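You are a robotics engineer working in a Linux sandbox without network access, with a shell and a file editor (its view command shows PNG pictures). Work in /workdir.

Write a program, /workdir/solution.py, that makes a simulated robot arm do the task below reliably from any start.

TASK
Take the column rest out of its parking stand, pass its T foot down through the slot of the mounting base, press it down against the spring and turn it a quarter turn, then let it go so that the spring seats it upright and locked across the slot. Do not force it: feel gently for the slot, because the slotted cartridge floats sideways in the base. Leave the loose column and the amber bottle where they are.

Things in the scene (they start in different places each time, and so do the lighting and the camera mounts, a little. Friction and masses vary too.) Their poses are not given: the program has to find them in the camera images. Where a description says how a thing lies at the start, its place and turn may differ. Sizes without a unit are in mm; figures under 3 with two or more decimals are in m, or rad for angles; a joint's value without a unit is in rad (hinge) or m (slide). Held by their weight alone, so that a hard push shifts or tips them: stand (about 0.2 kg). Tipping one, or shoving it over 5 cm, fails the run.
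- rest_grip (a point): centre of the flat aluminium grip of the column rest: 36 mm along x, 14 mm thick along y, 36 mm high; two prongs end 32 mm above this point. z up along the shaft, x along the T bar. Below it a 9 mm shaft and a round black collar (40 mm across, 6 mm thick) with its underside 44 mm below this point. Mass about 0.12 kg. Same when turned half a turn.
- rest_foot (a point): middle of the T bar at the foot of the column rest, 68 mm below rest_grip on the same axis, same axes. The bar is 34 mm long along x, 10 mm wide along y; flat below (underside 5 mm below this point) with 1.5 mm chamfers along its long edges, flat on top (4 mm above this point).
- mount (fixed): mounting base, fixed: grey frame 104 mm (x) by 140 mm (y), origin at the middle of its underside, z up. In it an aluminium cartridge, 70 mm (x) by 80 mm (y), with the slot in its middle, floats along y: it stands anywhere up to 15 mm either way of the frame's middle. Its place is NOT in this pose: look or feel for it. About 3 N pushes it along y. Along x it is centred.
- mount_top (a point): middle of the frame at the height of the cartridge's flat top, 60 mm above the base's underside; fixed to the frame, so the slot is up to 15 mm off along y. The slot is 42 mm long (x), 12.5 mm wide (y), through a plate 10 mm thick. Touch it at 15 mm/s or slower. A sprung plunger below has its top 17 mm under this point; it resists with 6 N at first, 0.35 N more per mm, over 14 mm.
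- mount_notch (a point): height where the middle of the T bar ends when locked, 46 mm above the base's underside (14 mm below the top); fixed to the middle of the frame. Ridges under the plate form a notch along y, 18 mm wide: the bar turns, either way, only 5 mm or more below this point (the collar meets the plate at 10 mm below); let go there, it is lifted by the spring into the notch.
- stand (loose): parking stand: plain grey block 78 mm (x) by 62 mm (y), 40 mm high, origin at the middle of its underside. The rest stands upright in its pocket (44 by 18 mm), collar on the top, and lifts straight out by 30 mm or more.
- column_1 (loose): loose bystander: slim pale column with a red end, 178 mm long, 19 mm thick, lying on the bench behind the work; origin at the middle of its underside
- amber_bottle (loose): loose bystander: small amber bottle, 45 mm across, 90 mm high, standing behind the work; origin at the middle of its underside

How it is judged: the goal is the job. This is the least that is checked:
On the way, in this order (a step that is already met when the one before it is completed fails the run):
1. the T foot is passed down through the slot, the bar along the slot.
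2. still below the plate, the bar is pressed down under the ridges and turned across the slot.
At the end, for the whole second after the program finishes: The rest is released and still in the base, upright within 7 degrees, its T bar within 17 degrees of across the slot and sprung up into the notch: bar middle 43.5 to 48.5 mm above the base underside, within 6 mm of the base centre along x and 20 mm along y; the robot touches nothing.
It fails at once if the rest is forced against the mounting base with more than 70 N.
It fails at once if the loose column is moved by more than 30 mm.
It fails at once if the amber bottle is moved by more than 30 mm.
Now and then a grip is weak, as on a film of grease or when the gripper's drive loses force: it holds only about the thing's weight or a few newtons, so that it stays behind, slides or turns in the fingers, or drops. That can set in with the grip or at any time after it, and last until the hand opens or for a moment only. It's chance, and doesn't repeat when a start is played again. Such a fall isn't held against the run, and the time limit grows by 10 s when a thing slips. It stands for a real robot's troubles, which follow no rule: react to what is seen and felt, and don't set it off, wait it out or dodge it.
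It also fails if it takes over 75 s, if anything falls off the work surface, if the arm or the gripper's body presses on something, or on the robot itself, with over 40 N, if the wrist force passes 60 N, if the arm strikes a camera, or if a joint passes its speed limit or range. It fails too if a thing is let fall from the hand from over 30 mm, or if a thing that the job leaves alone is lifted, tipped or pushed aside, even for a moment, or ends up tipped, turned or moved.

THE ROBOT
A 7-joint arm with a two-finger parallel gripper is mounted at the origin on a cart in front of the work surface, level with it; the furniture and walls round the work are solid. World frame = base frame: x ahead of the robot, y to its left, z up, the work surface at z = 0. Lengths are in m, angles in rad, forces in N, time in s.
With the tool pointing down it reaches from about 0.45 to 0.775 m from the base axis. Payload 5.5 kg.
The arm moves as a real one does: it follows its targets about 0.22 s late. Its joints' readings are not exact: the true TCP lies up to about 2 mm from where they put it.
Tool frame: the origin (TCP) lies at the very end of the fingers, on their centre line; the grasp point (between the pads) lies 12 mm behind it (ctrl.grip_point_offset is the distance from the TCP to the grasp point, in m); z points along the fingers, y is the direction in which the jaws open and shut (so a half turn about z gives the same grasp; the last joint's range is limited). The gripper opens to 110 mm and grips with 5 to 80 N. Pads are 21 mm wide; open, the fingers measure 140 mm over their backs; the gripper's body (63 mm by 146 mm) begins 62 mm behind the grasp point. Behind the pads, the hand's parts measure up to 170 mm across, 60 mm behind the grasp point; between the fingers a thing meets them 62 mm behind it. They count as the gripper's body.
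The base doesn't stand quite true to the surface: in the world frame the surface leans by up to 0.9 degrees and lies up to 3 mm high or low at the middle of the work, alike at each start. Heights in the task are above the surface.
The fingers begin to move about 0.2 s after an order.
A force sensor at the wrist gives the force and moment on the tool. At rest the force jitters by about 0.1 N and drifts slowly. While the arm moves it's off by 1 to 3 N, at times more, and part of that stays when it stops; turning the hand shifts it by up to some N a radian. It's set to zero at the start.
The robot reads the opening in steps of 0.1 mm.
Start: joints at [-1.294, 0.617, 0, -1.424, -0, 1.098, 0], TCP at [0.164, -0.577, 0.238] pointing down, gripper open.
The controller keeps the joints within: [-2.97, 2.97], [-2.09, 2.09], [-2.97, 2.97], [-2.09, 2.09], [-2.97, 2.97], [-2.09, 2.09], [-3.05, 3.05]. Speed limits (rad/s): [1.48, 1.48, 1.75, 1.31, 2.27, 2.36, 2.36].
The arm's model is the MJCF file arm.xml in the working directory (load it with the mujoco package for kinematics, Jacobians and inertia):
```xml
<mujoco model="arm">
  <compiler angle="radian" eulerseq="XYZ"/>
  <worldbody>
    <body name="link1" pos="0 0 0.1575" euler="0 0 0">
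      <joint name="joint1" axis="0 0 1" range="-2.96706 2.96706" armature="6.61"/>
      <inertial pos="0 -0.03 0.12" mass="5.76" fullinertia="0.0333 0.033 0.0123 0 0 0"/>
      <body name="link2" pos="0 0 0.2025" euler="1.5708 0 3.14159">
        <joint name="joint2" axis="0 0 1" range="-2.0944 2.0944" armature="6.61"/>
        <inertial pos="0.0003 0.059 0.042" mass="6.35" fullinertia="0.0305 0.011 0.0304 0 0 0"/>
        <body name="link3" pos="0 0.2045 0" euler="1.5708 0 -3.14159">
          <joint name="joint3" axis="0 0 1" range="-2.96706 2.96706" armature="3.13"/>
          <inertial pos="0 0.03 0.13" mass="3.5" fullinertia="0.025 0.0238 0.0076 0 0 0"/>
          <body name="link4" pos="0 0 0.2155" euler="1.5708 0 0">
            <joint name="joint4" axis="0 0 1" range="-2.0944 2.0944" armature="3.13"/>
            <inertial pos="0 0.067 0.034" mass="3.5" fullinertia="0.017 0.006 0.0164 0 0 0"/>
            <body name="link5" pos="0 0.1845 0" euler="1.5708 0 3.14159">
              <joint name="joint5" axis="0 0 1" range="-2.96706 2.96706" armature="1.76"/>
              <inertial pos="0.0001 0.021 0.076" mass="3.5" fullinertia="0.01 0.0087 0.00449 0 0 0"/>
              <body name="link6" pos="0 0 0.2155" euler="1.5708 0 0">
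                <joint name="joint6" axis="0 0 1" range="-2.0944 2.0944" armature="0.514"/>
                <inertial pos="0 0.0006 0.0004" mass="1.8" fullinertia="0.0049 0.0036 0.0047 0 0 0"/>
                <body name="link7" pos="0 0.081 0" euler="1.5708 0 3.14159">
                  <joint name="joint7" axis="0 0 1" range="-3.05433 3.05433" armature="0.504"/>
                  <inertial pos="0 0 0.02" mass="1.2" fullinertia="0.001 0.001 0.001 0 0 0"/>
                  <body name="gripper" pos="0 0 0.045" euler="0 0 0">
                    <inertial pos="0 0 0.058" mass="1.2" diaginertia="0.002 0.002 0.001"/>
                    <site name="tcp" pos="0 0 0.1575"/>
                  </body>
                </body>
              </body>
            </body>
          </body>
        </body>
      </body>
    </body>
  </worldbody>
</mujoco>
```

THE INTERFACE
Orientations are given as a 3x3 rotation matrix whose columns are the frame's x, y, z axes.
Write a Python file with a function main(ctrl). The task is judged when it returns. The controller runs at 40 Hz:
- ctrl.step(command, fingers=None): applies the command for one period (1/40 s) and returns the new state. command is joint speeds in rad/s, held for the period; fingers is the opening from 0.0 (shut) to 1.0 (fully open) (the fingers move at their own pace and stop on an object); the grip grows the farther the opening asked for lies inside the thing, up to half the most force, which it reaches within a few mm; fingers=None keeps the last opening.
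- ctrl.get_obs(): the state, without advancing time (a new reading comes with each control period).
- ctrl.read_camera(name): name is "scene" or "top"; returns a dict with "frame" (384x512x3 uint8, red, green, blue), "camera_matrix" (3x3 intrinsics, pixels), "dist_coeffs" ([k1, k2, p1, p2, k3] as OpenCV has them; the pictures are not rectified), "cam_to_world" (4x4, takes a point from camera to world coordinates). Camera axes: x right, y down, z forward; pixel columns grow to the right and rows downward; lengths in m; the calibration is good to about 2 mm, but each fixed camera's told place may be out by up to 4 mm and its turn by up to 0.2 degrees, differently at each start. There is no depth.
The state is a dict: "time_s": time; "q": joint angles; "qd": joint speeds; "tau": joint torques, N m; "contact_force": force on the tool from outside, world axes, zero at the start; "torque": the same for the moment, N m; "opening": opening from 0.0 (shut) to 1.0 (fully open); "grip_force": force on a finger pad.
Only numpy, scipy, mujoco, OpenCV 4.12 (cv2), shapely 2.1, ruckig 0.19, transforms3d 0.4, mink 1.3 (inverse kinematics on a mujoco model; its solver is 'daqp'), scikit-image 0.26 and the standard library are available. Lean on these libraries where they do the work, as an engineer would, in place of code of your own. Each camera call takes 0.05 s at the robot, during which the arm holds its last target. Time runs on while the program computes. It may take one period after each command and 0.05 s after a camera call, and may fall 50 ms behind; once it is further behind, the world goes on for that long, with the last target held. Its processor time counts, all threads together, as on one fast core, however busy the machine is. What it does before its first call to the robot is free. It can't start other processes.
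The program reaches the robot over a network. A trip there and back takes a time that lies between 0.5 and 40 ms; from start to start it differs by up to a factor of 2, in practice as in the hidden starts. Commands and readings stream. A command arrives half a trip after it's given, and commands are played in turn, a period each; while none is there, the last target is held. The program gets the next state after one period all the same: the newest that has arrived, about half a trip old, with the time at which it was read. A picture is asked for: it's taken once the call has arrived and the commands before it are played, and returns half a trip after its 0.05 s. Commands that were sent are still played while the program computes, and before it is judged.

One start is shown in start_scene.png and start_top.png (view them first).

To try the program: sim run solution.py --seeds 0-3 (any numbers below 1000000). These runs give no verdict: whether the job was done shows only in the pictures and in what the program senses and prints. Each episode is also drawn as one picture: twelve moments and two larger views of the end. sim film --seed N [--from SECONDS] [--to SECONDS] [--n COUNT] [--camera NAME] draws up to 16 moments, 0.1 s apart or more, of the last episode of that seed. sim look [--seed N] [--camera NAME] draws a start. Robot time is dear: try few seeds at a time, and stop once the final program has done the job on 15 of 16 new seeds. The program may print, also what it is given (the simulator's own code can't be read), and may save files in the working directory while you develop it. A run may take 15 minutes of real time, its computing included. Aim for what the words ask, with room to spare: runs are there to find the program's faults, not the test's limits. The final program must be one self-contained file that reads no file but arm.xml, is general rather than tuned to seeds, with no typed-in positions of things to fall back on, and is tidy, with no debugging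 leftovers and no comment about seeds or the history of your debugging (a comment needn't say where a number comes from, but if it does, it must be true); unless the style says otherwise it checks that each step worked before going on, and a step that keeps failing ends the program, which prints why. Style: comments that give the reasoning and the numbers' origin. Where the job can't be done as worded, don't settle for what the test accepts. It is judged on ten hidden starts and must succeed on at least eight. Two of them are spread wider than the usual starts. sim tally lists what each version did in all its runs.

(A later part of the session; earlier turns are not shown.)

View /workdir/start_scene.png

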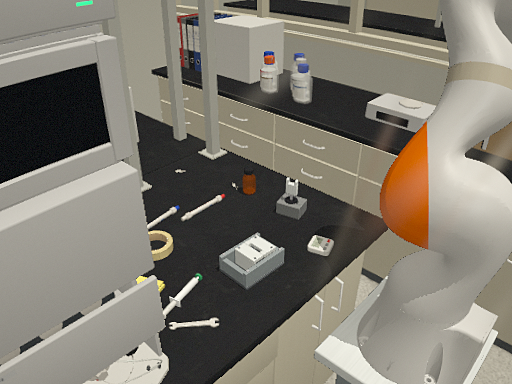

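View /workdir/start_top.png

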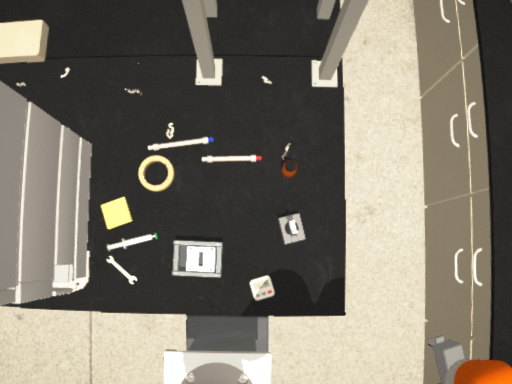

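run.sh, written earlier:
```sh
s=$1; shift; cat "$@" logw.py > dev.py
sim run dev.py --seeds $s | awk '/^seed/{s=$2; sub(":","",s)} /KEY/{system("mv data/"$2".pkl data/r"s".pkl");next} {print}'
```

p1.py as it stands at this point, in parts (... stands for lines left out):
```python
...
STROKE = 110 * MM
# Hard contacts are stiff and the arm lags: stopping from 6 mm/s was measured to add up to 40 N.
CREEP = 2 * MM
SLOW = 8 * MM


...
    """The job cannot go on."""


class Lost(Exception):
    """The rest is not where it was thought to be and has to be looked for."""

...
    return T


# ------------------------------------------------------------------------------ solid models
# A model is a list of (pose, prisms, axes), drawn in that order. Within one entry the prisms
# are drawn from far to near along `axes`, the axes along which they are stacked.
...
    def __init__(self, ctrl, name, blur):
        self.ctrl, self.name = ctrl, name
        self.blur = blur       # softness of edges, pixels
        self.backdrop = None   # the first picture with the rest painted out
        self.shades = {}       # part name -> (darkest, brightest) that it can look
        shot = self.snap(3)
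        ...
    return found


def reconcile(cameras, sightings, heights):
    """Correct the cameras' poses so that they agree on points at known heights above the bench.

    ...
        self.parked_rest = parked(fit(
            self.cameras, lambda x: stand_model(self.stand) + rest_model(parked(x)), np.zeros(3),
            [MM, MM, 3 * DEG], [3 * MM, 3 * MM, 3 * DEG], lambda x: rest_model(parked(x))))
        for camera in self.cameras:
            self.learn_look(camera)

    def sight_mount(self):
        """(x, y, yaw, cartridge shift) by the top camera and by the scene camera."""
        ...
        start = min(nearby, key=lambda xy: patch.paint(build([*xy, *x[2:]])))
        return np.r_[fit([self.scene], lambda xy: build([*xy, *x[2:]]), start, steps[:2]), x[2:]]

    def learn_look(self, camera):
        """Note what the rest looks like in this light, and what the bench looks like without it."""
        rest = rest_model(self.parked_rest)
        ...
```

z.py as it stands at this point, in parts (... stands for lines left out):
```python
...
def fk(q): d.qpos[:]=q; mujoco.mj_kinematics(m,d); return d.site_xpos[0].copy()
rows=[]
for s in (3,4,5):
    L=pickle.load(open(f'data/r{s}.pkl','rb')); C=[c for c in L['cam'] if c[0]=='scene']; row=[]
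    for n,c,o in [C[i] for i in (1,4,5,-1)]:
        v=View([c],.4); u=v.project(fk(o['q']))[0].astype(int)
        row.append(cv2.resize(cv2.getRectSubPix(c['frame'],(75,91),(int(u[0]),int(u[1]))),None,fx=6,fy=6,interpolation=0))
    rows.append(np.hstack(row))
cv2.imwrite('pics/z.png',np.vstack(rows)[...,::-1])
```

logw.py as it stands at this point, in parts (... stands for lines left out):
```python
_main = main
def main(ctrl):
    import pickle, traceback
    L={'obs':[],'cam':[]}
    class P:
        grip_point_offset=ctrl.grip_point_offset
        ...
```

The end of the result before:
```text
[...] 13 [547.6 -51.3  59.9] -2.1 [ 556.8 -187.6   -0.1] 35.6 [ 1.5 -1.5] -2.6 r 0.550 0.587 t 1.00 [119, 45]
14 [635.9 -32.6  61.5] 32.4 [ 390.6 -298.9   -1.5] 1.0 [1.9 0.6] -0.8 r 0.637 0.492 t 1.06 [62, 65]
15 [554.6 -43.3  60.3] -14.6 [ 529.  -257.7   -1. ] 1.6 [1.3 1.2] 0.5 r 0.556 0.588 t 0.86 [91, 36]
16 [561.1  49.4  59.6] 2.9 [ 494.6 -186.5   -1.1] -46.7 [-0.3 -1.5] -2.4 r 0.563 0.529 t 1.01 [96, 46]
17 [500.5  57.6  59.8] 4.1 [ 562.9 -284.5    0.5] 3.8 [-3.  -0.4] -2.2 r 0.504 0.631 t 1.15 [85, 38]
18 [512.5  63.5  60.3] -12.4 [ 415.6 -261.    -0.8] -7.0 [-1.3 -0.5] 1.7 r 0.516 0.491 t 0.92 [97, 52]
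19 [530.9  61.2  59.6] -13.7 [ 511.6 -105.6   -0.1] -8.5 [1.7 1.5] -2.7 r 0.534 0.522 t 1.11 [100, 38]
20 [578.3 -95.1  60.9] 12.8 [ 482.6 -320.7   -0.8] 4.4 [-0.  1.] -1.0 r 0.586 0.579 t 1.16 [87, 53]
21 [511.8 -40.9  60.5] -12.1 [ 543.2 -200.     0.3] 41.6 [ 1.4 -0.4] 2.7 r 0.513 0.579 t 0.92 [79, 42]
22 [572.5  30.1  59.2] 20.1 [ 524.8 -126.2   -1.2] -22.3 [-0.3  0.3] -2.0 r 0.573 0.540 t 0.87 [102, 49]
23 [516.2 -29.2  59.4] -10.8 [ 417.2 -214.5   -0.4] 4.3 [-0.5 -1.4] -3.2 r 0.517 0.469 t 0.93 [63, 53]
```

```bash
cd /workdir; python - <<'E'
s=open('p1.py').read()
s=s.replace("SLOW = 8 * MM","SLOW = 5 * MM")
s=s.replace('''class Lost(Exception):''','''class Slipped(Exception):
    """The rest is between the fingers but does not follow them."""


class Lost(Exception):''')
s=s.replace("with the rest painted out","with stand and rest painted out")
s=s.replace('''        for camera in self.cameras:
            self.learn_look(camera)
''','''        self.bottle = self.sight_bottle()
        for camera in self.cameras:
            self.learn_look(camera)
''')
s=s[:s.index("    def learn_look")]+'''    def sight_bottle(self):
        """Pose of the middle of the bottle's underside, or None if nothing amber shows."""
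        hsv = cv2.cvtColor(self.top.image.astype(np.uint8), cv2.COLOR_RGB2HSV)
        for pixel in blobs(cv2.inRange(hsv, (5, 120, 60), (17, 255, 255)), 30, 400):
            x, y, _ = self.top.point_at(pixel, 50 * MM)
            if within_reach(x, y):
                return pose((x, y, 0))
        return None

    def learn_look(self, camera):
        """Note what the rest looks like in this light, and the bench without stand and rest."""
        model = self.model(self.parked_rest)
        patch = Patch(camera, model)
        patch.paint(model)
        metal = (0.35 * patch.brightness("cartridge"), 280)  # shade takes about half the light
        camera.shades = {"grip": metal, "shaft": metal, "bar": metal, "background": (-25, 25),
                         "collar": (0, patch.brightness("collar") + 10)}
        loose = camera.silhouette(stand_model(self.stand) + rest_model(self.parked_rest), 2)
        camera.backdrop = cv2.inpaint(camera.image.astype(np.uint8), loose, 2,
                                      cv2.INPAINT_TELEA).astype(np.float32)

    def model(self, rest, behind=(), in_front=()):
        """Base, stand and rest, with the given parts of the hand, in drawing order."""
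        def distance(model):
            return np.linalg.norm((model[0][0] - self.scene.pose)[:2, 3])

        things = [self.mount_model, stand_model(self.stand)]
        if rest[2, 3] < 40 * MM:  # down on the bench, where the others may hide it
            things.append(rest_model(rest))
            return sum(sorted(things, key=distance, reverse=True), [])
        furniture = sum(sorted(things, key=distance, reverse=True), [])
        foot = apply(rest, (0, 0, -66 * MM))
        sunk = min(clearance(foot, T, size) for T, size in self.obstacles()[:2]) <= 0
        return [*furniture, *behind, (rest, REST_PARTS[2:] if sunk else REST_PARTS, (2, 0)), *in_front]

    def obstacles(self):
        """(pose, size) of boxes round base, stand and bottle; the bottle's place is rough."""
        boxes = [(self.mount, (104, 140, 60)), (self.stand, (78, 62, 40)), (self.bottle, (60, 60, 95))]
        return [(T, np.array(size) * MM) for T, size in boxes if T is not None]

    def height(self, rest):
        return rest[2, 3] - self.slot[2, 3]

    def in_slot(self, rest):
        x, y, z = apply(relative(self.slot, rest), (0, 0, -FOOT_ON_PLATE))
        return abs(x) < 20 * MM and abs(y) < 15 * MM and z < -5 * MM and tilt_of(rest) < 40 * DEG

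    def is_locked(self, rest):
        """Across the slot, upright, and nearer to the notch than to the ridges 5 mm below it."""
        across = abs(half_turns(yaw_of(rest) - yaw_of(self.slot) - np.pi / 2)) < 17 * DEG
        return (self.in_slot(rest) and across and tilt_of(rest) < 7 * DEG
                and abs(self.height(rest) - LOCKED) < 2.5 * MM)

    def find_rest(self):
        """The rest's pose, wherever it is. The arm must be where it was for the first pictures."""
        for camera in self.cameras:
            camera.snap()

        def merits(poses):
            """How much of the pictures each pose explains that a bench without the rest does not."""
            total = np.zeros(len(poses))
            for camera in self.cameras:
                patch = Patch(camera, sum(map(rest_model, poses), []))
                total += patch.paint(self.model(raised(poses[0], 0.3)))  # lifted out of the patch
                total -= [patch.paint(self.model(T)) for T in poses]
            return total

        def refined(T):
            def moved(x):
                return T @ pose(x[:3], *x[3:])

            return moved(fit(self.cameras, lambda x: self.model(moved(x)), np.zeros(6),
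                             [MM] * 3 + [4 * DEG, 2 * DEG, 2 * DEG],
                             focus=lambda x: rest_model(moved(x)), rounds=10))

        ranked = sorted(((merit, T) for group in self.guesses()
                         for merit, T in zip(merits(group), group)), key=lambda pair: -pair[0])
        finalists = [refined(T) for merit, T in ranked[:3] if merit >= ranked[0][0] - 80]
        scores = [merits([T])[0] for T in finalists]
        DEBUG("find", np.round([m for m, _ in ranked[:5]]), np.round(scores))
        if max(scores) < 50:
            raise Failure("the rest is nowhere to be seen")
        rest = finalists[np.argmax(scores)]
        self.follow_stand(rest)
        return rest

    def guesses(self):
        """Groups of rough poses: seated in the slot, parked, and wherever the top view changed."""
        yield [self.slot @ pose(UP * LOCKED, yaw * DEG) for yaw in range(0, 180, 30)]
        yield [self.stand @ pose(UP * PARKED)]
        changed = np.abs(self.top.image - self.top.backdrop).max(2) > 35
        changed = cv2.morphologyEx(changed.astype(np.uint8), cv2.MORPH_CLOSE, np.ones((5, 5)))
        # It lies on the collar's rim and the prongs, flat or on edge, or stands on its foot.
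        # Each attitude comes with the height of the rest's middle, 20 mm below rest_grip.
        attitudes = [(pose(roll=100 * DEG), 16), (pose(pitch=92 * DEG), 19), (pose(), 53)]
        for pixel in blobs(changed, 30, 2000)[:4]:
            place = self.top.point_at(pixel, 40 * MM)
            if not within_reach(*place[:2]):
                continue
            levels = [0] + [size[2] for T, size in self.obstacles()[:2]
                            if clearance(place, T, size) < 20 * MM]
            yield [pose(self.top.point_at(pixel, level + middle * MM), yaw * DEG)
                   @ attitude @ pose(UP * 20 * MM)
                   for level in levels for attitude, middle in attitudes for yaw in range(0, 360, 24)]

    def follow_stand(self, rest):
        """The stand is loose and may have been nudged."""
        before = self.stand

        def build(x):
            self.stand = before @ pose((x[0], x[1], 0), x[2])
            return self.model(rest)

        build(fit([self.top], build, np.zeros(3), [MM, MM, 2 * DEG],
                  focus=lambda x: stand_model(before @ pose((x[0], x[1], 0), x[2]))))
'''
s=s.replace('''def reconcile(''','''def blobs(mask, smallest, largest):
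    """Middles of the connected regions with an area in that range, the largest first."""
    _, _, stats, middles = cv2.connectedComponentsWithStats(mask)
    areas = stats[:, cv2.CC_STAT_AREA]
    return [middles[i] for i in np.argsort(-areas) if i > 0 and smallest <= areas[i] <= largest]


def reconcile(''')
s=s.replace('''# ------------------------------------------------------------------------------ solid''','''def clearance(points, T, size):
    """Least distance of the points from a box that stands on pose T; negative inside it."""
    local = apply(np.linalg.inv(T), np.reshape(points, (-1, 3))) - UP * size / 2
    return (np.abs(local) - size / 2).max(1).min()


def within_reach(x, y):
    """Ahead of the robot and, with a margin, within its reach."""
    return x > 0.25 and 0.35 < np.hypot(x, y) < 0.9


# ------------------------------------------------------------------------------ solid''')
open('p1.py','w').write(s)
E
cat > p2.py <<'E'


# --------------------------------------------------------------------------------------- arm

class Arm:
    """Straight-line moves of the tool, and its senses."""
    JOINT_RANGE = np.array([2.96, 2.08, 2.96, 2.08, 2.96, 2.08, 3.04])
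    JOINT_SPEED = 0.75 * np.array([1.48, 1.48, 1.75, 1.31, 2.27, 2.36, 2.36])

    def __init__(self, ctrl):
        self.ctrl = ctrl
        self.model = mujoco.MjModel.from_xml_path("arm.xml")
        self.commanded, self.measured = (mink.Configuration(self.model) for _ in range(2))
        self.task = mink.FrameTask("tcp", "site", position_cost=1.0, orientation_cost=0.3)
        # The spare freedom keeps joint 3 near zero, and so the elbow up.
        self.posture = mink.PostureTask(self.model, [0, 0, 1e-2, 0, 0, 0, 0], gain=0.02)
        self.posture.set_target(np.zeros(7))
        self.limits = [mink.ConfigurationLimit(self.model, min_distance_from_limits=0.01)]
        self.obs = ctrl.get_obs()
        self.commanded.update(self.obs["q"])
        self.home = self.target
        self.fingers = 1.0
        self.wrenches = [np.zeros(6)]
        self.zero = np.zeros(6)

    @staticmethod
    def tool_pose(configuration):
        return configuration.get_transform_frame_to_world("tcp", "site").as_matrix()

    @property
    def target(self):
        return self.tool_pose(self.commanded)

    @property
    def tcp(self):
        self.measured.update(self.obs["q"])
        return self.tool_pose(self.measured)

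    @property
    def gap(self):
        return self.obs["opening"] * STROKE

    @property
    def wrench(self):
        """Force and moment since the last tare, lightly smoothed."""
        return np.mean(self.wrenches[-2:], axis=0) - self.zero

    def tare(self):
        """Every larger move leaves the sensor with a new offset. Call this at rest."""
        self.zero = np.mean(self.wrenches[-6:], axis=0)

    def step(self, speeds):
        self.obs = self.ctrl.step(speeds, self.fingers)
        self.wrenches.append(np.r_[self.obs["contact_force"], self.obs["torque"]])

    def wait(self, seconds):
        for _ in range(round(seconds / DT)):
            self.step(np.zeros(7))

    def settle(self):
        self.wait(0.4)  # about twice the arm's lag

    def set_gap(self, gap):
        self.fingers = gap / STROKE
        self.wait(0.6)  # 0.2 s until the fingers start, and time for their travel

    def solve(self, configuration, T, iterations):
        self.task.set_target(mink.SE3.from_matrix(T))
        for _ in range(iterations):
            speeds = mink.solve_ik(configuration, [self.task, self.posture], DT, "daqp",
                                   damping=1e-5, limits=self.limits)
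            configuration.integrate_inplace(speeds, DT)

    def servo(self, T):
        """One period towards T. Returns whether the joints' speed limits allowed all the way."""
        before = self.commanded.q
        self.solve(self.commanded, T, 2)
        speeds = (self.commanded.q - before) / DT
        excess = max(1.0, np.max(np.abs(speeds) / self.JOINT_SPEED))
        self.commanded.update(before + speeds / excess * DT)
        self.step(speeds / excess)
        return excess == 1.0

    def move(self, goal, speed=0.35, spin=1.3, until=None, yielding=False):
        """Go to goal, unless `until` comes true on the way: then stop and return True.

        When yielding, the tool gives way sideways to forces beyond what slides the cartridge.
        """
        start = self.target
        change = relative(start, goal)
        length = max(np.linalg.norm(change[:3, 3]), 0.1 * MM)
        angle = max(Rotation.from_matrix(change[:3, :3]).magnitude(), 1e-3)
        request, profile = ruckig.InputParameter(1), ruckig.Trajectory(1)
        request.target_position = [1.0]
        request.max_velocity = [min(speed / length, spin / angle)]
        request.max_acceleration = [min(0.8 / length, 3.0 / angle)]
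        request.max_jerk = [8 * request.max_acceleration[0]]
        ruckig.Ruckig(1).calculate(request, profile)
        given = np.zeros(3)
        for t in np.arange(DT, profile.duration + DT, DT):
            if yielding:
                # The arm is about 15 N/mm stiff sideways: this gain is stable despite its lag.
                side = self.wrench[:2]
                given[:2] += (side - np.clip(side, -5, 5)) * 0.15 * MM * DT
            T = pose(given) @ between(start, goal, profile.at_time(t)[0][0])
            if not any(self.servo(T) for _ in range(40)):
                raise Failure("the arm cannot follow its path")
            if until is not None and until():
                if speed * angle / length < 0.1 and speed <= SLOW:
                    # The target runs ahead of the arm: taking it back stops the push soonest.
                    self.servo(raised(self.target, (self.tcp - self.target)[2, 3]))
                return True
        return False

    def effort(self, waypoints):
        """Joint travel along straight lines through the poses; infinite if out of reach."""
        trial = mink.Configuration(self.model, self.commanded.q)
        travel = 0.0
        for A, B in itertools.pairwise([self.target, *waypoints]):
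            for share in np.linspace(0.125, 1, 8):
                before, T = trial.q, between(A, B, share)
                self.solve(trial, T, 3)
                if np.abs(self.tool_pose(trial) - T).max() > 0.005:
                    return np.inf
                travel += np.max(np.abs(trial.q - before) / self.JOINT_SPEED)
        return travel


# --------------------------------------------------------------------------------------- job

class Job:
    APPROACH_GAP = 44 * MM  # 15 mm of room on each side of the grip
    LOOSE_GAP = 28 * MM     # clear of the grip, yet the rest cannot topple sideways
    TURN_HEIGHT = COLLAR_DOWN + 2 * MM

    def __init__(self, ctrl):
        self.arm = Arm(ctrl)
        self.bench = Bench(ctrl)
        self.grip_point = ctrl.grip_point_offset
        # Tool pose in the rest's frame: from above and 3 mm low, to leave room for sliding.
        self.top_grasp = pose(-UP * (self.grip_point + 3 * MM), pitch=np.pi)
        self.held = np.linalg.inv(self.top_grasp)  # the rest in the tool's frame
        self.bias = np.zeros(3)  # where the cameras see the tool, less where the joints put it

    @property
    def tool(self):
        return pose(self.bias) @ self.arm.tcp

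    @property
    def rest(self):
        return self.tool @ self.held

    @property
    def lift_force(self):
        return self.arm.wrench[2]

    def move_tool(self, T, **options):
        return self.arm.move(pose(-self.bias) @ T, **options)

    def move_rest(self, T, until=lambda: False, **options):
        stopped = self.move_tool(T @ np.linalg.inv(self.held),
                                 until=lambda: self.hand_is_empty() or until(), **options)
        if self.hand_is_empty():
            raise Lost("the rest has left the fingers")
        return stopped

    def feel(self, height, speed, until):
        """Move the rest straight up or down to a height above the plate, or until told."""
        T = pose(self.bias) @ self.arm.target @ self.held
        return self.move_rest(raised(T, height - self.bench.height(T)), until,
                              speed=speed, yielding=True)

    def hand_is_empty(self):
        return self.arm.gap < 7 * MM  # half the grip's thickness

    def set_height(self, height):
        """Take over a height above the plate that touch has shown."""
        self.held = relative(self.tool, raised(self.rest, height - self.bench.height(self.rest)))

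    def sight(self, doubt, doubt_z=0.5 * MM):
        """Sight the rest between the fingers with the scene camera; return whether it slipped.

        One camera cannot tell height from distance. A small surprise, within a few times `doubt`,
        is put down to calibration. A larger one is fitted as what flat pads allow: a slide along
        them and a turn between them.
        """
        camera, tool, expected = self.bench.scene, self.tool, self.rest
        camera.snap()
        hand = hand_model(tool, self.arm.gap, camera.pose[:3, 3])
        pads = tool @ pose(-UP * self.grip_point)

        def below_fingers(T):
            return [(T, REST_PARTS[2 if self.bench.in_slot(expected) else 0:4], (2,))]

        def shifted(x):
            return pose(x[:3]) @ expected

        def slid(x):
            return pose(x[:3]) @ pads @ pose((x[3], 0, x[4]), pitch=x[5]) @ relative(pads, expected)

        def build(place):
            return lambda x: self.bench.model(
                place(x), *[[(pose(x[:3]) @ T, *solid) for T, *solid in part] for part in hand])

        spread = [doubt, doubt, doubt_z]
        firm = fit([camera], build(shifted), np.zeros(3), [MM] * 3, spread,
                   lambda x: below_fingers(shifted(x)), rounds=8)
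        slides = [np.array([0, 0, 0, 0, down * MM, turn * DEG])
                  for down in range(-15, 31, 5) for turn in (-24, -12, 0, 12, 24)]
        patch = Patch(camera, sum((below_fingers(slid(x)) for x in slides), []))
        loose = min(slides, key=lambda x: patch.paint(build(slid)(x)))
        loose = fit([camera], build(slid), loose, [MM] * 5 + [2 * DEG],
                    spread + [2 * MM, 10 * MM, 10 * DEG], lambda x: rest_model(slid(x)), rounds=8)
        better = patch.paint(build(shifted)(firm)) - patch.paint(build(slid)(loose))
        far = abs(loose[4]) > 3 * MM or abs(loose[5]) > 4 * DEG
        slipped = far and (better > 15 or np.linalg.norm(firm / spread) > 3.5)
        DEBUG("sight t=%.1f" % self.arm.obs["time_s"], firm / MM, loose / ([MM] * 5 + [DEG]), "%.0f" % better, "SLIP" * int(slipped))
        if slipped:
            self.bias += loose[:3]
            self.held = relative(self.tool, slid(loose))
        else:
            self.bias += firm
        SHOW(camera, rest_model(self.rest))
        return slipped

    def close_on(self, rest):
        self.arm.settle()
        self.arm.tare()
        self.arm.set_gap(0)
        if self.hand_is_empty():
            raise Lost("the fingers closed on nothing")
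        # The pads centre the rest and square it up; its place along them stays.
        self.held = relative(self.tool, rest)
        self.held[1, 3] = 0

    def take(self, rest, grasp, gap):
        """Come down on the free rest along the fingers' direction and grip it."""
        goal = rest @ grasp
        before = goal @ pose(-UP * 65 * MM)  # the prongs end 47 mm from the fingertips
        self.arm.fingers = gap / STROKE
        self.move_tool(raised(before, max(0, 140 * MM - before[2, 3])))  # above the bottle
        self.move_tool(before, speed=0.15)
        self.arm.wait(0.2)
        self.arm.tare()
        if self.move_tool(goal, speed=0.06, until=lambda: self.lift_force > 8):
            raise Lost("the fingers met something on the way to the rest")
        self.close_on(rest)

    def take_upright(self, rest):
        """Grip from above, whichever way round leaves the wrist room for the rest of the job."""
        if tilt_of(rest) < 5 * DEG:
            rest = pose(rest[:3, 3], yaw_of(rest))

        def effort(T):
            return self.arm.effort([T @ self.top_grasp, self.over_slot(T, LOCKED) @ self.top_grasp])

        def wrist(T):  # joint 7 is at zero when the rest's x points away from the robot
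            return -T[:2, 0] @ T[:2, 3]

        ways = sorted([rest, rest @ pose(yaw=np.pi)], key=wrist)
        reachable = next((T for T in ways if effort(T) < np.inf), None)
        if reachable is None:
            raise Failure("the rest or the slot is out of reach")
        self.take(reachable, self.top_grasp, self.APPROACH_GAP)
        self.sight(3 * MM)

    def renew_grip(self):
        """Let go of the rest, which must be supported, and take it again in the proper place."""
        print("the grip slipped: gripping again")
        self.arm.set_gap(self.LOOSE_GAP)
        self.sight(1 * MM)
        rest = self.rest
        self.move_tool(pose(rest[:3, 3], yaw_of(rest)) @ self.top_grasp, speed=0.05)
        self.close_on(rest)
        self.sight(1.5 * MM)

    def over_slot(self, rest, height):
        """Upright over the slot's middle with the bar along it, by the least turn from `rest`."""
        slot = self.bench.slot
        return pose(slot[:3, 3] + UP * height, yaw_of(rest) + half_turns(yaw_of(slot) - yaw_of(rest)))

    def lift_out(self):
        """Lift the rest a little, and see that it came along while its foot is still in the pocket."""
        for _ in range(3):
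            seated = self.rest
            self.move_rest(raised(seated, 12 * MM), speed=0.06)
            self.arm.settle()
            if not self.sight(1 * MM):
                return
            self.arm.tare()
            self.feel(self.bench.height(seated), SLOW, lambda: self.lift_force > 3)
            self.renew_grip()
        raise Failure("the rest keeps slipping when it is lifted")

    def carry(self, goal):
        """Take the rest to `goal` with its foot clear of the base, and of the bottle if near."""
        start = self.rest
        level = self.bench.slot[2, 3] + FOOT_ON_PLATE + 25 * MM
        track = np.linspace(start[:3, 3], goal[:3, 3], 30) * (1, 1, 0)
        if any(clearance(track, *bottle) < 50 * MM for bottle in self.bench.obstacles()[2:]):
            level += 35 * MM
        self.move_rest(raised(start, max(0, level - start[2, 3])))
        self.move_rest(raised(goal, level - goal[2, 3]))
        self.arm.settle()

    def insert(self):
        """Bring the foot over the slot and feel it in, until the bar is 6 mm deep."""
        self.carry(self.over_slot(self.rest, 0))
        self.sight(2.5 * MM)
        hover = self.over_slot(self.rest, FOOT_ON_PLATE + 8 * MM)
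        self.move_rest(hover, speed=0.04)
        self.arm.settle()
        self.sight(2 * MM)

        # Play and chamfers catch the bar within 2.75 mm across the slot and 4 mm along it.
        search = iter([(0, 0), (0, 3), (0, -3), (4, 0), (-4, 0), (0, 6), (0, -6)])
        offset, gap = np.zeros(3), 3.5 * MM
        for _ in range(10):
            self.move_rest(self.over_slot(hover, FOOT_ON_PLATE + gap) @ pose(offset), speed=0.02)
            self.arm.settle()
            self.arm.tare()
            touched = self.feel(FOOT_ON_PLATE - 6 * MM, 1.5 * CREEP, lambda: self.lift_force > 2.5)
            self.arm.wait(0.1)
            push = self.arm.wrench[:3] @ hover[:3, :3]
            self.arm.wait(0.2)
            DEBUG("insert", touched, offset / MM, push, "%.1f" % ((self.bench.height(self.rest) - FOOT_ON_PLATE) / MM))
            if not touched:
                # A weak grip can slide without a force worth the name, so the collar must agree.
                if not self.sight(1 * MM) or self.bench.height(self.rest) < FOOT_ON_PLATE - 4 * MM:
                    return
                self.renew_grip()
            elif abs(push[1]) > max(1.0, 0.35 * push[2]):
                offset[1] += np.sign(push[1]) * 1.5 * MM  # a chamfer pushes towards the slot
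            else:
                self.set_height(FOOT_ON_PLATE)  # flat on the plate: now one camera tells the place
                self.sight(3 * MM)
                offset[:2] = np.array(next(search, (0, 0))) * MM
            gap = 1.5 * MM
            self.feel(FOOT_ON_PLATE + gap, 0.02, lambda: False)
        raise Failure("the slot was not found by feel")

    def press(self):
        """Press against the spring until the collar touches, then ease off to the turning depth."""
        def collar_touches():
            return self.lift_force > 13.5  # the spring gives 10.2 N at that depth

        touched = (self.feel(COLLAR_DOWN + 3 * MM, SLOW, collar_touches)
                   or self.feel(COLLAR_DOWN - 4 * MM, CREEP, collar_touches))
        DEBUG("press", touched, "%.1f" % ((self.bench.height(self.rest) - COLLAR_DOWN) / MM), self.arm.wrench)
        if not touched or self.bench.height(self.rest) > COLLAR_DOWN + 6 * MM:
            raise Slipped
        self.set_height(COLLAR_DOWN)
        self.feel(self.TURN_HEIGHT, 0.02, lambda: False)
        self.arm.settle()
        if self.sight(2 * MM, 0.2 * MM) or self.lift_force < 6:  # 9.5 N less the rest's weight
            raise Slipped

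    def turn(self):
        """Turn the bar across the slot in stages, centring the shaft by sight after each.

        The rest may sit a few mm off the wrist's axis, and the notch leaves it only 4 mm each way.
        """
        slot, yaw = self.bench.slot, yaw_of(self.rest)
        axis = apply(slot, (0, relative(slot, self.rest)[1, 3], self.TURN_HEIGHT))
        angle = half_turns(yaw_of(slot) + np.pi / 2 - yaw)
        if abs(angle) > 80 * DEG and angle * self.arm.obs["q"][6] < 0:
            angle -= np.sign(angle) * np.pi  # either way will do: take the one that unwinds joint 7
        stages = int(abs(angle) / (35 * DEG)) + 1
        for stage in range(1, stages + 1):
            before = self.arm.wrench

            def caught():
                """The spring has pushed the rest up through the fingers, or the bar meets a ridge."""
                change = self.arm.wrench - before
                return change[2] < -2.5 or abs(change[5]) > 0.5 or np.abs(change[:3]).max() > 20

            stopped = self.move_rest(pose(axis, yaw + angle * stage / stages), caught,
                                     speed=2 * SLOW, spin=0.6, yielding=True)
            if stopped:
                DEBUG("caught", self.arm.wrench - before)
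                self.arm.move(self.arm.tcp)
            self.arm.settle()
            if stopped or self.sight(2.5 * MM, 0.2 * MM):
                raise Slipped
            DEBUG("turn", relative(slot, self.rest)[:3, 3] / MM, self.arm.wrench)
        self.move_rest(pose(axis, yaw + angle), speed=SLOW, yielding=True)
        self.arm.wait(0.2)

    def release(self):
        """Follow the spring until the bar is between the ridges, then let the spring seat it."""
        before = self.lift_force
        # Over these 6 mm the spring eases by 2.1 N. A greater loss means that a ridge bears it.
        if self.feel(LOCKED - 2 * MM, 2 * CREEP, lambda: self.lift_force < before - 5):
            raise Slipped
        self.arm.wait(0.2)
        DEBUG("release", before, self.arm.wrench)
        self.arm.set_gap(self.APPROACH_GAP)

    def lock(self):
        for _ in range(4):
            try:
                self.straighten()
                self.press()
                self.turn()
                self.release()
                return
            except Slipped:
                self.renew_grip()
        raise Failure("the rest keeps slipping or catching in the base")

    def straighten(self):
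        """If the rest leans in the slot, set it upright about its foot."""
        rest = self.rest
        if tilt_of(rest) > 2 * DEG:
            foot = apply(rest, -UP * FOOT_ON_PLATE)
            if self.move_rest(pose(foot + UP * FOOT_ON_PLATE, yaw_of(rest)),
                              lambda: np.abs(self.arm.wrench[:3]).max() > 20, speed=0.015, yielding=True):
                raise Slipped

    def withdraw(self):
        """Open, back off along the fingers and leave the cameras' view of the work."""
        if self.arm.fingers * STROKE < self.APPROACH_GAP - MM:
            self.arm.set_gap(self.APPROACH_GAP)
        clear = self.arm.target @ pose(-UP * 65 * MM)
        self.arm.move(clear, speed=0.2)
        self.arm.move(raised(clear, max(0, 160 * MM - clear[2, 3])))
        self.arm.move(self.arm.home, speed=0.5)
        self.arm.settle()

    def run(self):
        rest = self.bench.parked_rest
        for _ in range(5):
            try:
                if tilt_of(rest) > 40 * DEG:
                    self.park_fallen(rest)
                else:
                    self.take_upright(rest)
                    if not self.bench.in_slot(rest):
                        self.lift_out()
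                        self.insert()
                    self.lock()
            except Lost as reason:
                print(f"{reason}: looking for it")
            self.withdraw()
            rest = self.bench.find_rest()
            DEBUG("found t=%.1f" % self.arm.obs["time_s"], relative(self.bench.slot, rest)[:3, 3] / MM, np.array([half_turns(yaw_of(rest) - yaw_of(self.bench.slot) - np.pi / 2), tilt_of(rest)]) / DEG)
            [SHOW(c, rest_model(rest)) for c in self.bench.cameras]
            if self.bench.is_locked(rest):
                return
        raise Failure("the rest is still not locked after five tries")


def main(ctrl):
    try:
        Job(ctrl).run()
        print("done: the rest is seen upright and locked across the slot")
    except Failure as reason:
        print(f"stopped: {reason}")
E
cat > dbg.py <<'E'

np.set_printoptions(precision=1,suppress=True,linewidth=200)
DEBUG=print
TILES=[]
def SHOW(cam,model):
    c=cam.project(apply(model[0][0],(0,0,-.03)))[0].astype(int)
    im=cv2.resize(cv2.getRectSubPix(cam.image.astype('u1'),(41,61),(int(c[0]),int(c[1]))),None,fx=4,fy=4,interpolation=0)
    for l,q in cam.polygons(model):
        if l[0] in('bar','grip') or l==('collar','top'): cv2.polylines(im,[np.rint((q-c+(20.5,30.5))*4-.5).astype('i4')],1,(255,0,0))
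    TILES.append(im)
E
sed -i "s/L={'obs':\[\],'cam':\[\]}/L={'obs':[],'cam':[],'tiles':TILES}/" logw.py
cat > tiles.py <<'E'
import pickle,sys,cv2,numpy as np
rows=[]
for s in sys.argv[1:]:
    t=pickle.load(open(f'data/r{s}.pkl','rb'))['tiles']; t+=[t[0]*0]*(-len(t)%11)
    rows+=[np.hstack(t[i:i+11]) for i in range(0,len(t),11)]
cv2.imwrite('pics/z.png',np.vstack(rows)[...,::-1])
E
time sh run.sh 3-6 p1.py p2.py dbg.py; python tiles.py 3 4 5 6
```

View /workdir/pics/z.png

```text
seed 3: ran (37.41 s, 4.16 s of it while the program computed)
  peaks (forces smoothed over 0.04 s; joint_speed as a share of its limit): {'wrist_N': 17.26, 'joint_speed': 0.66}
  printed:
    sight t=6.0 [ 1.  -1.7  0.1] [ 1.4 -1.9  0.1  1.  -0.1 -1.1] 3 
    sight t=7.2 [ 0.2 -0.5  0.2] [ 0.1 -0.5  0.2  0.1 -0.4  0.1] 1 
    sight t=10.2 [-0.3  0.4 -0. ] [ 0.4 -0.7  0.1 -0.9  1.8  0.2] 1 
    sight t=11.5 [ 0.2 -0.3  0. ] [ 0.6 -1.   0.  -0.4  1.  -0.3] 6 
    insert False [0. 0. 0.] [ 0.3 -0.5  0.3] -6.0
    sight t=16.2 [-0.1  0.  -0.1] [-0.2 -0.3  0.1 -0.6  0.7  0.5] 8 
    press True 1.5 [-2.9 -0.6 16.5 -0.1  0.6 -0. ]
    sight t=22.3 [ 0.9 -0.6  0. ] [ 1.  -1.2  0.  -1.3  0.6  1.7] 7 
    sight t=24.3 [-0.2 -0.1 -0. ] [-0.8  0.2 -0.  -0.2 -0.6  0.4] 2 
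    turn [ 0.1 -0.9 46.2] [0.8 0.7 9.7 0.  0.  0. ]
    sight t=26.2 [-0.1 -0.4  0. ] [ 0.9 -1.3 -0.  -0.7 -0.3  4.7] 10 
    turn [-0.  -1.2 46.2] [1.6 0.6 9.4 0.  0.1 0. ]
    sight t=28.2 [-0.3 -0.2 -0. ] [-0.3  0.  -0.  -0.9  0.1  0.4] 4 
    turn [-0.2 -1.  46.2] [ 1.9 -0.3  9.7  0.1  0.1  0. ]
    release 9.488566307964502 [ 1.6 -0.7  7.7 -0.1  0.2 -0. ]
    find [1140.  922.  870.  833.  798.] [1230.]
    found t=34.9 [-1.3 -0.5 53.8] [2.7 0.6]
    done: the rest is seen upright and locked across the slot
seed 4: ran (38.36 s, 4.11 s of it while the program computed)
  peaks (forces smoothed over 0.04 s; joint_speed as a share of its limit): {'wrist_N': 17.23, 'joint_speed': 0.7}
  printed:
    sight t=6.2 [-1.9  0.  -0. ] [-0.4 -1.8 -0.  -0.   2.   0.2] -0 
    sight t=7.4 [-0.2  0.1  0. ] [ 0.  -0.6  0.1 -0.3  0.9 -0.2] 1 
    sight t=10.2 [-0.4 -0.3  0. ] [-0.1 -1.   0.1 -1.   1.1  0.8] 2 
    sight t=11.6 [ 0.2 -0.1  0. ] [ 0.8 -0.6 -0.  -0.5  0.7  1.5] 1 
    insert False [0. 0. 0.] [-0.2 -1.2  0. ] -6.0
    sight t=16.2 [ 0.2  0.2 -0. ] [ 0.4 -0.3  0.  -0.7  0.9  0.2] 2 
    press True 0.3 [-2.5 -0.8 16.3 -0.1  0.6  0. ]
    sight t=23.0 [ 0.1 -0.3  0. ] [ 0.1 -0.3  0.  -0.1 -0.2  1. ] 5 
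    sight t=24.9 [ 0.2 -0.3 -0. ] [ 1.4 -2.   0.  -0.4  1.7  0.7] -2 
    turn [ 0.5 -0.3 46.2] [ 1.7  0.2  9.1 -0.  -0.  -0. ]
    sight t=26.9 [-0.1  0.1 -0. ] [ 0.7 -0.9  0.   0.   1.1  0.2] -0 
    turn [ 0.2 -0.2 46.2] [ 2.8 -1.1  9.4 -0.7 -0.  -0.1]
    sight t=28.9 [-0.4  0.2  0. ] [ 0.5 -1.5  0.  -0.4  1.3 -0.3] 3 
    turn [-0.2 -0.1 46.2] [ 3.1  0.9  9.  -0.6 -0.  -0.1]
    release 9.520046156920483 [ 1.7  2.6  6.4 -0.3  0.3 -0.1]
    find [1068.  970.  868.  794.  774.] [1264.]
    found t=35.8 [-2.2  1.3 53.3] [2.3 1.2]
    done: the rest is seen upright and locked across the slot
seed 5: ran (38.04 s, 4.36 s of it while the program computed)
  peaks (forces smoothed over 0.04 s; joint_speed as a share of its limit): {'wrist_N': 18.61, 'joint_speed': 0.51}
  printed:
    sight t=5.7 [ 2.3 -0.6  0.1] [ 1.4  0.7  0.1 -1.5 -0.5  0.6] 4 
    sight t=6.9 [ 0.4 -0.1  0.1] [-0.1 -0.1  0.  -2.1  0.7 -0.7] 8 
    sight t=9.8 [ 0.2 -0.4 -0.1] [ 0.  -1.5 -0.1 -1.9  1.7 -0.6] 27 
    sight t=11.1 [ 0.1 -0.1 -0.1] [-0.1 -1.4 -0.1 -2.2  2.  -0.6] 36 
    insert False [0. 0. 0.] [-0.5  0.1 -0.2] -6.0
    sight t=15.7 [ 0.  -0.3 -0. ] [-0.3 -0.7  0.1 -1.6  1.1 -1.2] 28 
    press True 1.2 [-2.1 -1.  16.6 -0.1  0.6  0. ]
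    sight t=22.1 [ 0.7 -0.4 -0. ] [ 0.1 -1.  -0.  -2.2  1.4  0.5] 16 
    sight t=24.1 [ 0.2  1.1 -0. ] [-0.3 -1.5 -0.  -2.3  1.8 -0.1] 1 
    turn [ 0.5  0.2 46.2] [ 0.9 -4.9  9.2 -0.9 -0.2 -0.1]
    sight t=26.1 [-0.6  1.1 -0. ] [ 0.2 -1.8  0.  -1.1  2.2 -0.6] 0 
    turn [-0.3  0.2 46.1] [ 1.9 -4.8  9.4 -0.8 -0.2 -0.1]
    sight t=28.1 [-1.5  0.3 -0. ] [-1.2 -2.  -0.  -1.4  0.8 -1.2] 23 
    turn [-1.4 -0.4 46.1] [ 2.5 -2.9  9.3 -0.3 -0.1 -0.1]
    release 9.022147824891992 [ 2.1 -2.5  7.3 -0.2  0.1 -0.1]
    find [997. 845. 748. 742. 660.] [1216.]
    found t=35.4 [-2.   2.1 53.6] [3.2 1.6]
    done: the rest is seen upright and locked across the slot
seed 6: ran (62.48 s, 7.36 s of it while the program computed)
  peaks (forces smoothed over 0.04 s; joint_speed as a share of its limit): {'wrist_N': 43.96, 'joint_speed': 0.47}
  printed:
    sight t=6.0 [ 1.1 -1.5  0.1] [ 0.8 -1.7  0.1  0.5  0.  -1.3] 1 
    sight t=7.2 [-1.   1.9 -1. ] [ 0.1 -0.1  0.1  0.7 11.8 -0.9] 124 SLIP
    the grip slipped: gripping again
    sight t=8.3 [0.  0.1 0. ] [ 0.2 -0.2  0.1 -0.2  0.2  0.4] -0 
    sight t=10.0 [-0.   0.   0.1] [ 0.1 -0.5  0.1  0.1  0.4 -0.4] 0 
    sight t=11.1 [ 0.1  0.1 -0. ] [-0.  -0.   0.   0.3 -0.2 -0.9] 1 
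    sight t=14.0 [ 1.5 -1.9  0.1] [ 2.2 -2.1  0.1  0.3  0.2  0.4] 4 
    sight t=15.4 [ 0. -0.  0.] [ 0.8 -0.3  0.   0.2  0.3  1.6] 2 
    insert True [0. 0. 0.] [-0.8 -1.9  6.7] -1.4
    sight t=18.7 [ 0.3  0.1 -0.1] [ 1.  -0.6 -0.1  0.4  1.3 -0.2] 4 
    insert True [0. 0. 0.] [-0.9 -1.6  7.1] -0.2
    sight t=20.9 [-0.8  0.3 -0. ] [ 1.  -0.7 -0.   0.3  1.8  0.6] 17 
    insert True [0. 3. 0.] [-1.5 -0.1  8. ] 1.5
    sight t=22.8 [ 0.7 -0.7  0.1] [ 1.  -0.5  0.1 -0.  -0.2  0.8] -1 
    insert False [ 0. -3.  0.] [-0.2  0.3  0.3] -6.0
    sight t=27.0 [-0.1  0.1  0. ] [ 0.6 -0.1 -0.   1.2 -0.2 -0.3] 2 
    press True 0.0 [-3.4  0.3 16.6  0.   0.5  0. ]
    sight t=33.9 [-0.2  0.3 -0. ] [ 0.7 -0.1 -0.   0.5  0.5 -0.2] -1 
    sight t=35.9 [ 0.1  0.2 -0. ] [-0.3  1.   0.  -0.5 -0.6  2. ] 7 
    turn [ 0.4 -2.5 46.2] [ 1.8  2.6  9.5  0.2 -0.2 -0.1]
    sight t=37.9 [ 0.1 -0.   0. ] [ 2.4 -2.9 -0.  -0.6  2.3  5.8] 27 SLIP
    the grip slipped: gripping again
    sight t=38.8 [ 1.  -1.1  0.5] [ 0.5 -0.8  0.3 -0.8 -1.1  0.7] 12 
    sight t=40.5 [ 0.5 -0.8  0.1] [-0.4  0.5 -0.  -1.5 -0.3 -0.9] 3 
    press True -3.1 [-0.9 -3.1 15.1 -0.7  0.4 -0.1]
    sight t=46.1 [-2.   2.7 -0.1] [ 0.1  0.5 -0.  -1.7  4.8 -0.6] 6 
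    the grip slipped: gripping again
    sight t=47.1 [ 0.6 -1.1  0.3] [ 0.2 -1.   0.2 -2.5 -1.9  6.2] 39 SLIP
    sight t=49.0 [0.  0.2 0. ] [ 0.6 -0.2 -0.  -1.6  1.8 -0.8] 2 
    press True 0.7 [-0.9 -3.3 15.4 -0.7  0.3 -0.1]
    sight t=52.6 [ 0.5 -0.3  0. ] [ 1.1 -0.7  0.  -0.3  1.  -2.8] 10 
    sight t=54.5 [ 0.  -0.2 -0. ] [-1.6  2.2 -0.  -0.3 -0.9 -7.4] 77 SLIP
    the grip slipped: gripping again
    sight t=55.5 [ 1.5 -1.8  0.6] [-0.4  0.4 -0.2  0.9 -8.5 -8.4] 142 SLIP
    sight t=57.5 [ 0.1 -0.  -0.1] [-0.2  0.3 -0.2 -1.  -0.7  2. ] 4 
    the grip slipped: gripping again
    sight t=58.9 [-0.7  0.9 -0.4] [-0.5 -0.1 -0.1 -2.1  0.5  8.4] 33 SLIP
    sight t=60.8 [ 0.1 -0.1 -0.2] [ 0.8 -0.1 -0.3 -1.7  1.2  1.3] 4 
    stopped: the rest keeps slipping or catching in the base
seed 3 drawn, picture: /workdir/pics/film_33_3.png
seed 4 drawn, picture: /workdir/pics/film_33_4.png
seed 5 drawn, picture: /workdir/pics/film_33_5.png
seed 6 drawn, picture: /workdir/pics/film_33_6.png
4 run

real	1m17.029s
user	0m0.048s
sys	0m0.015s
```

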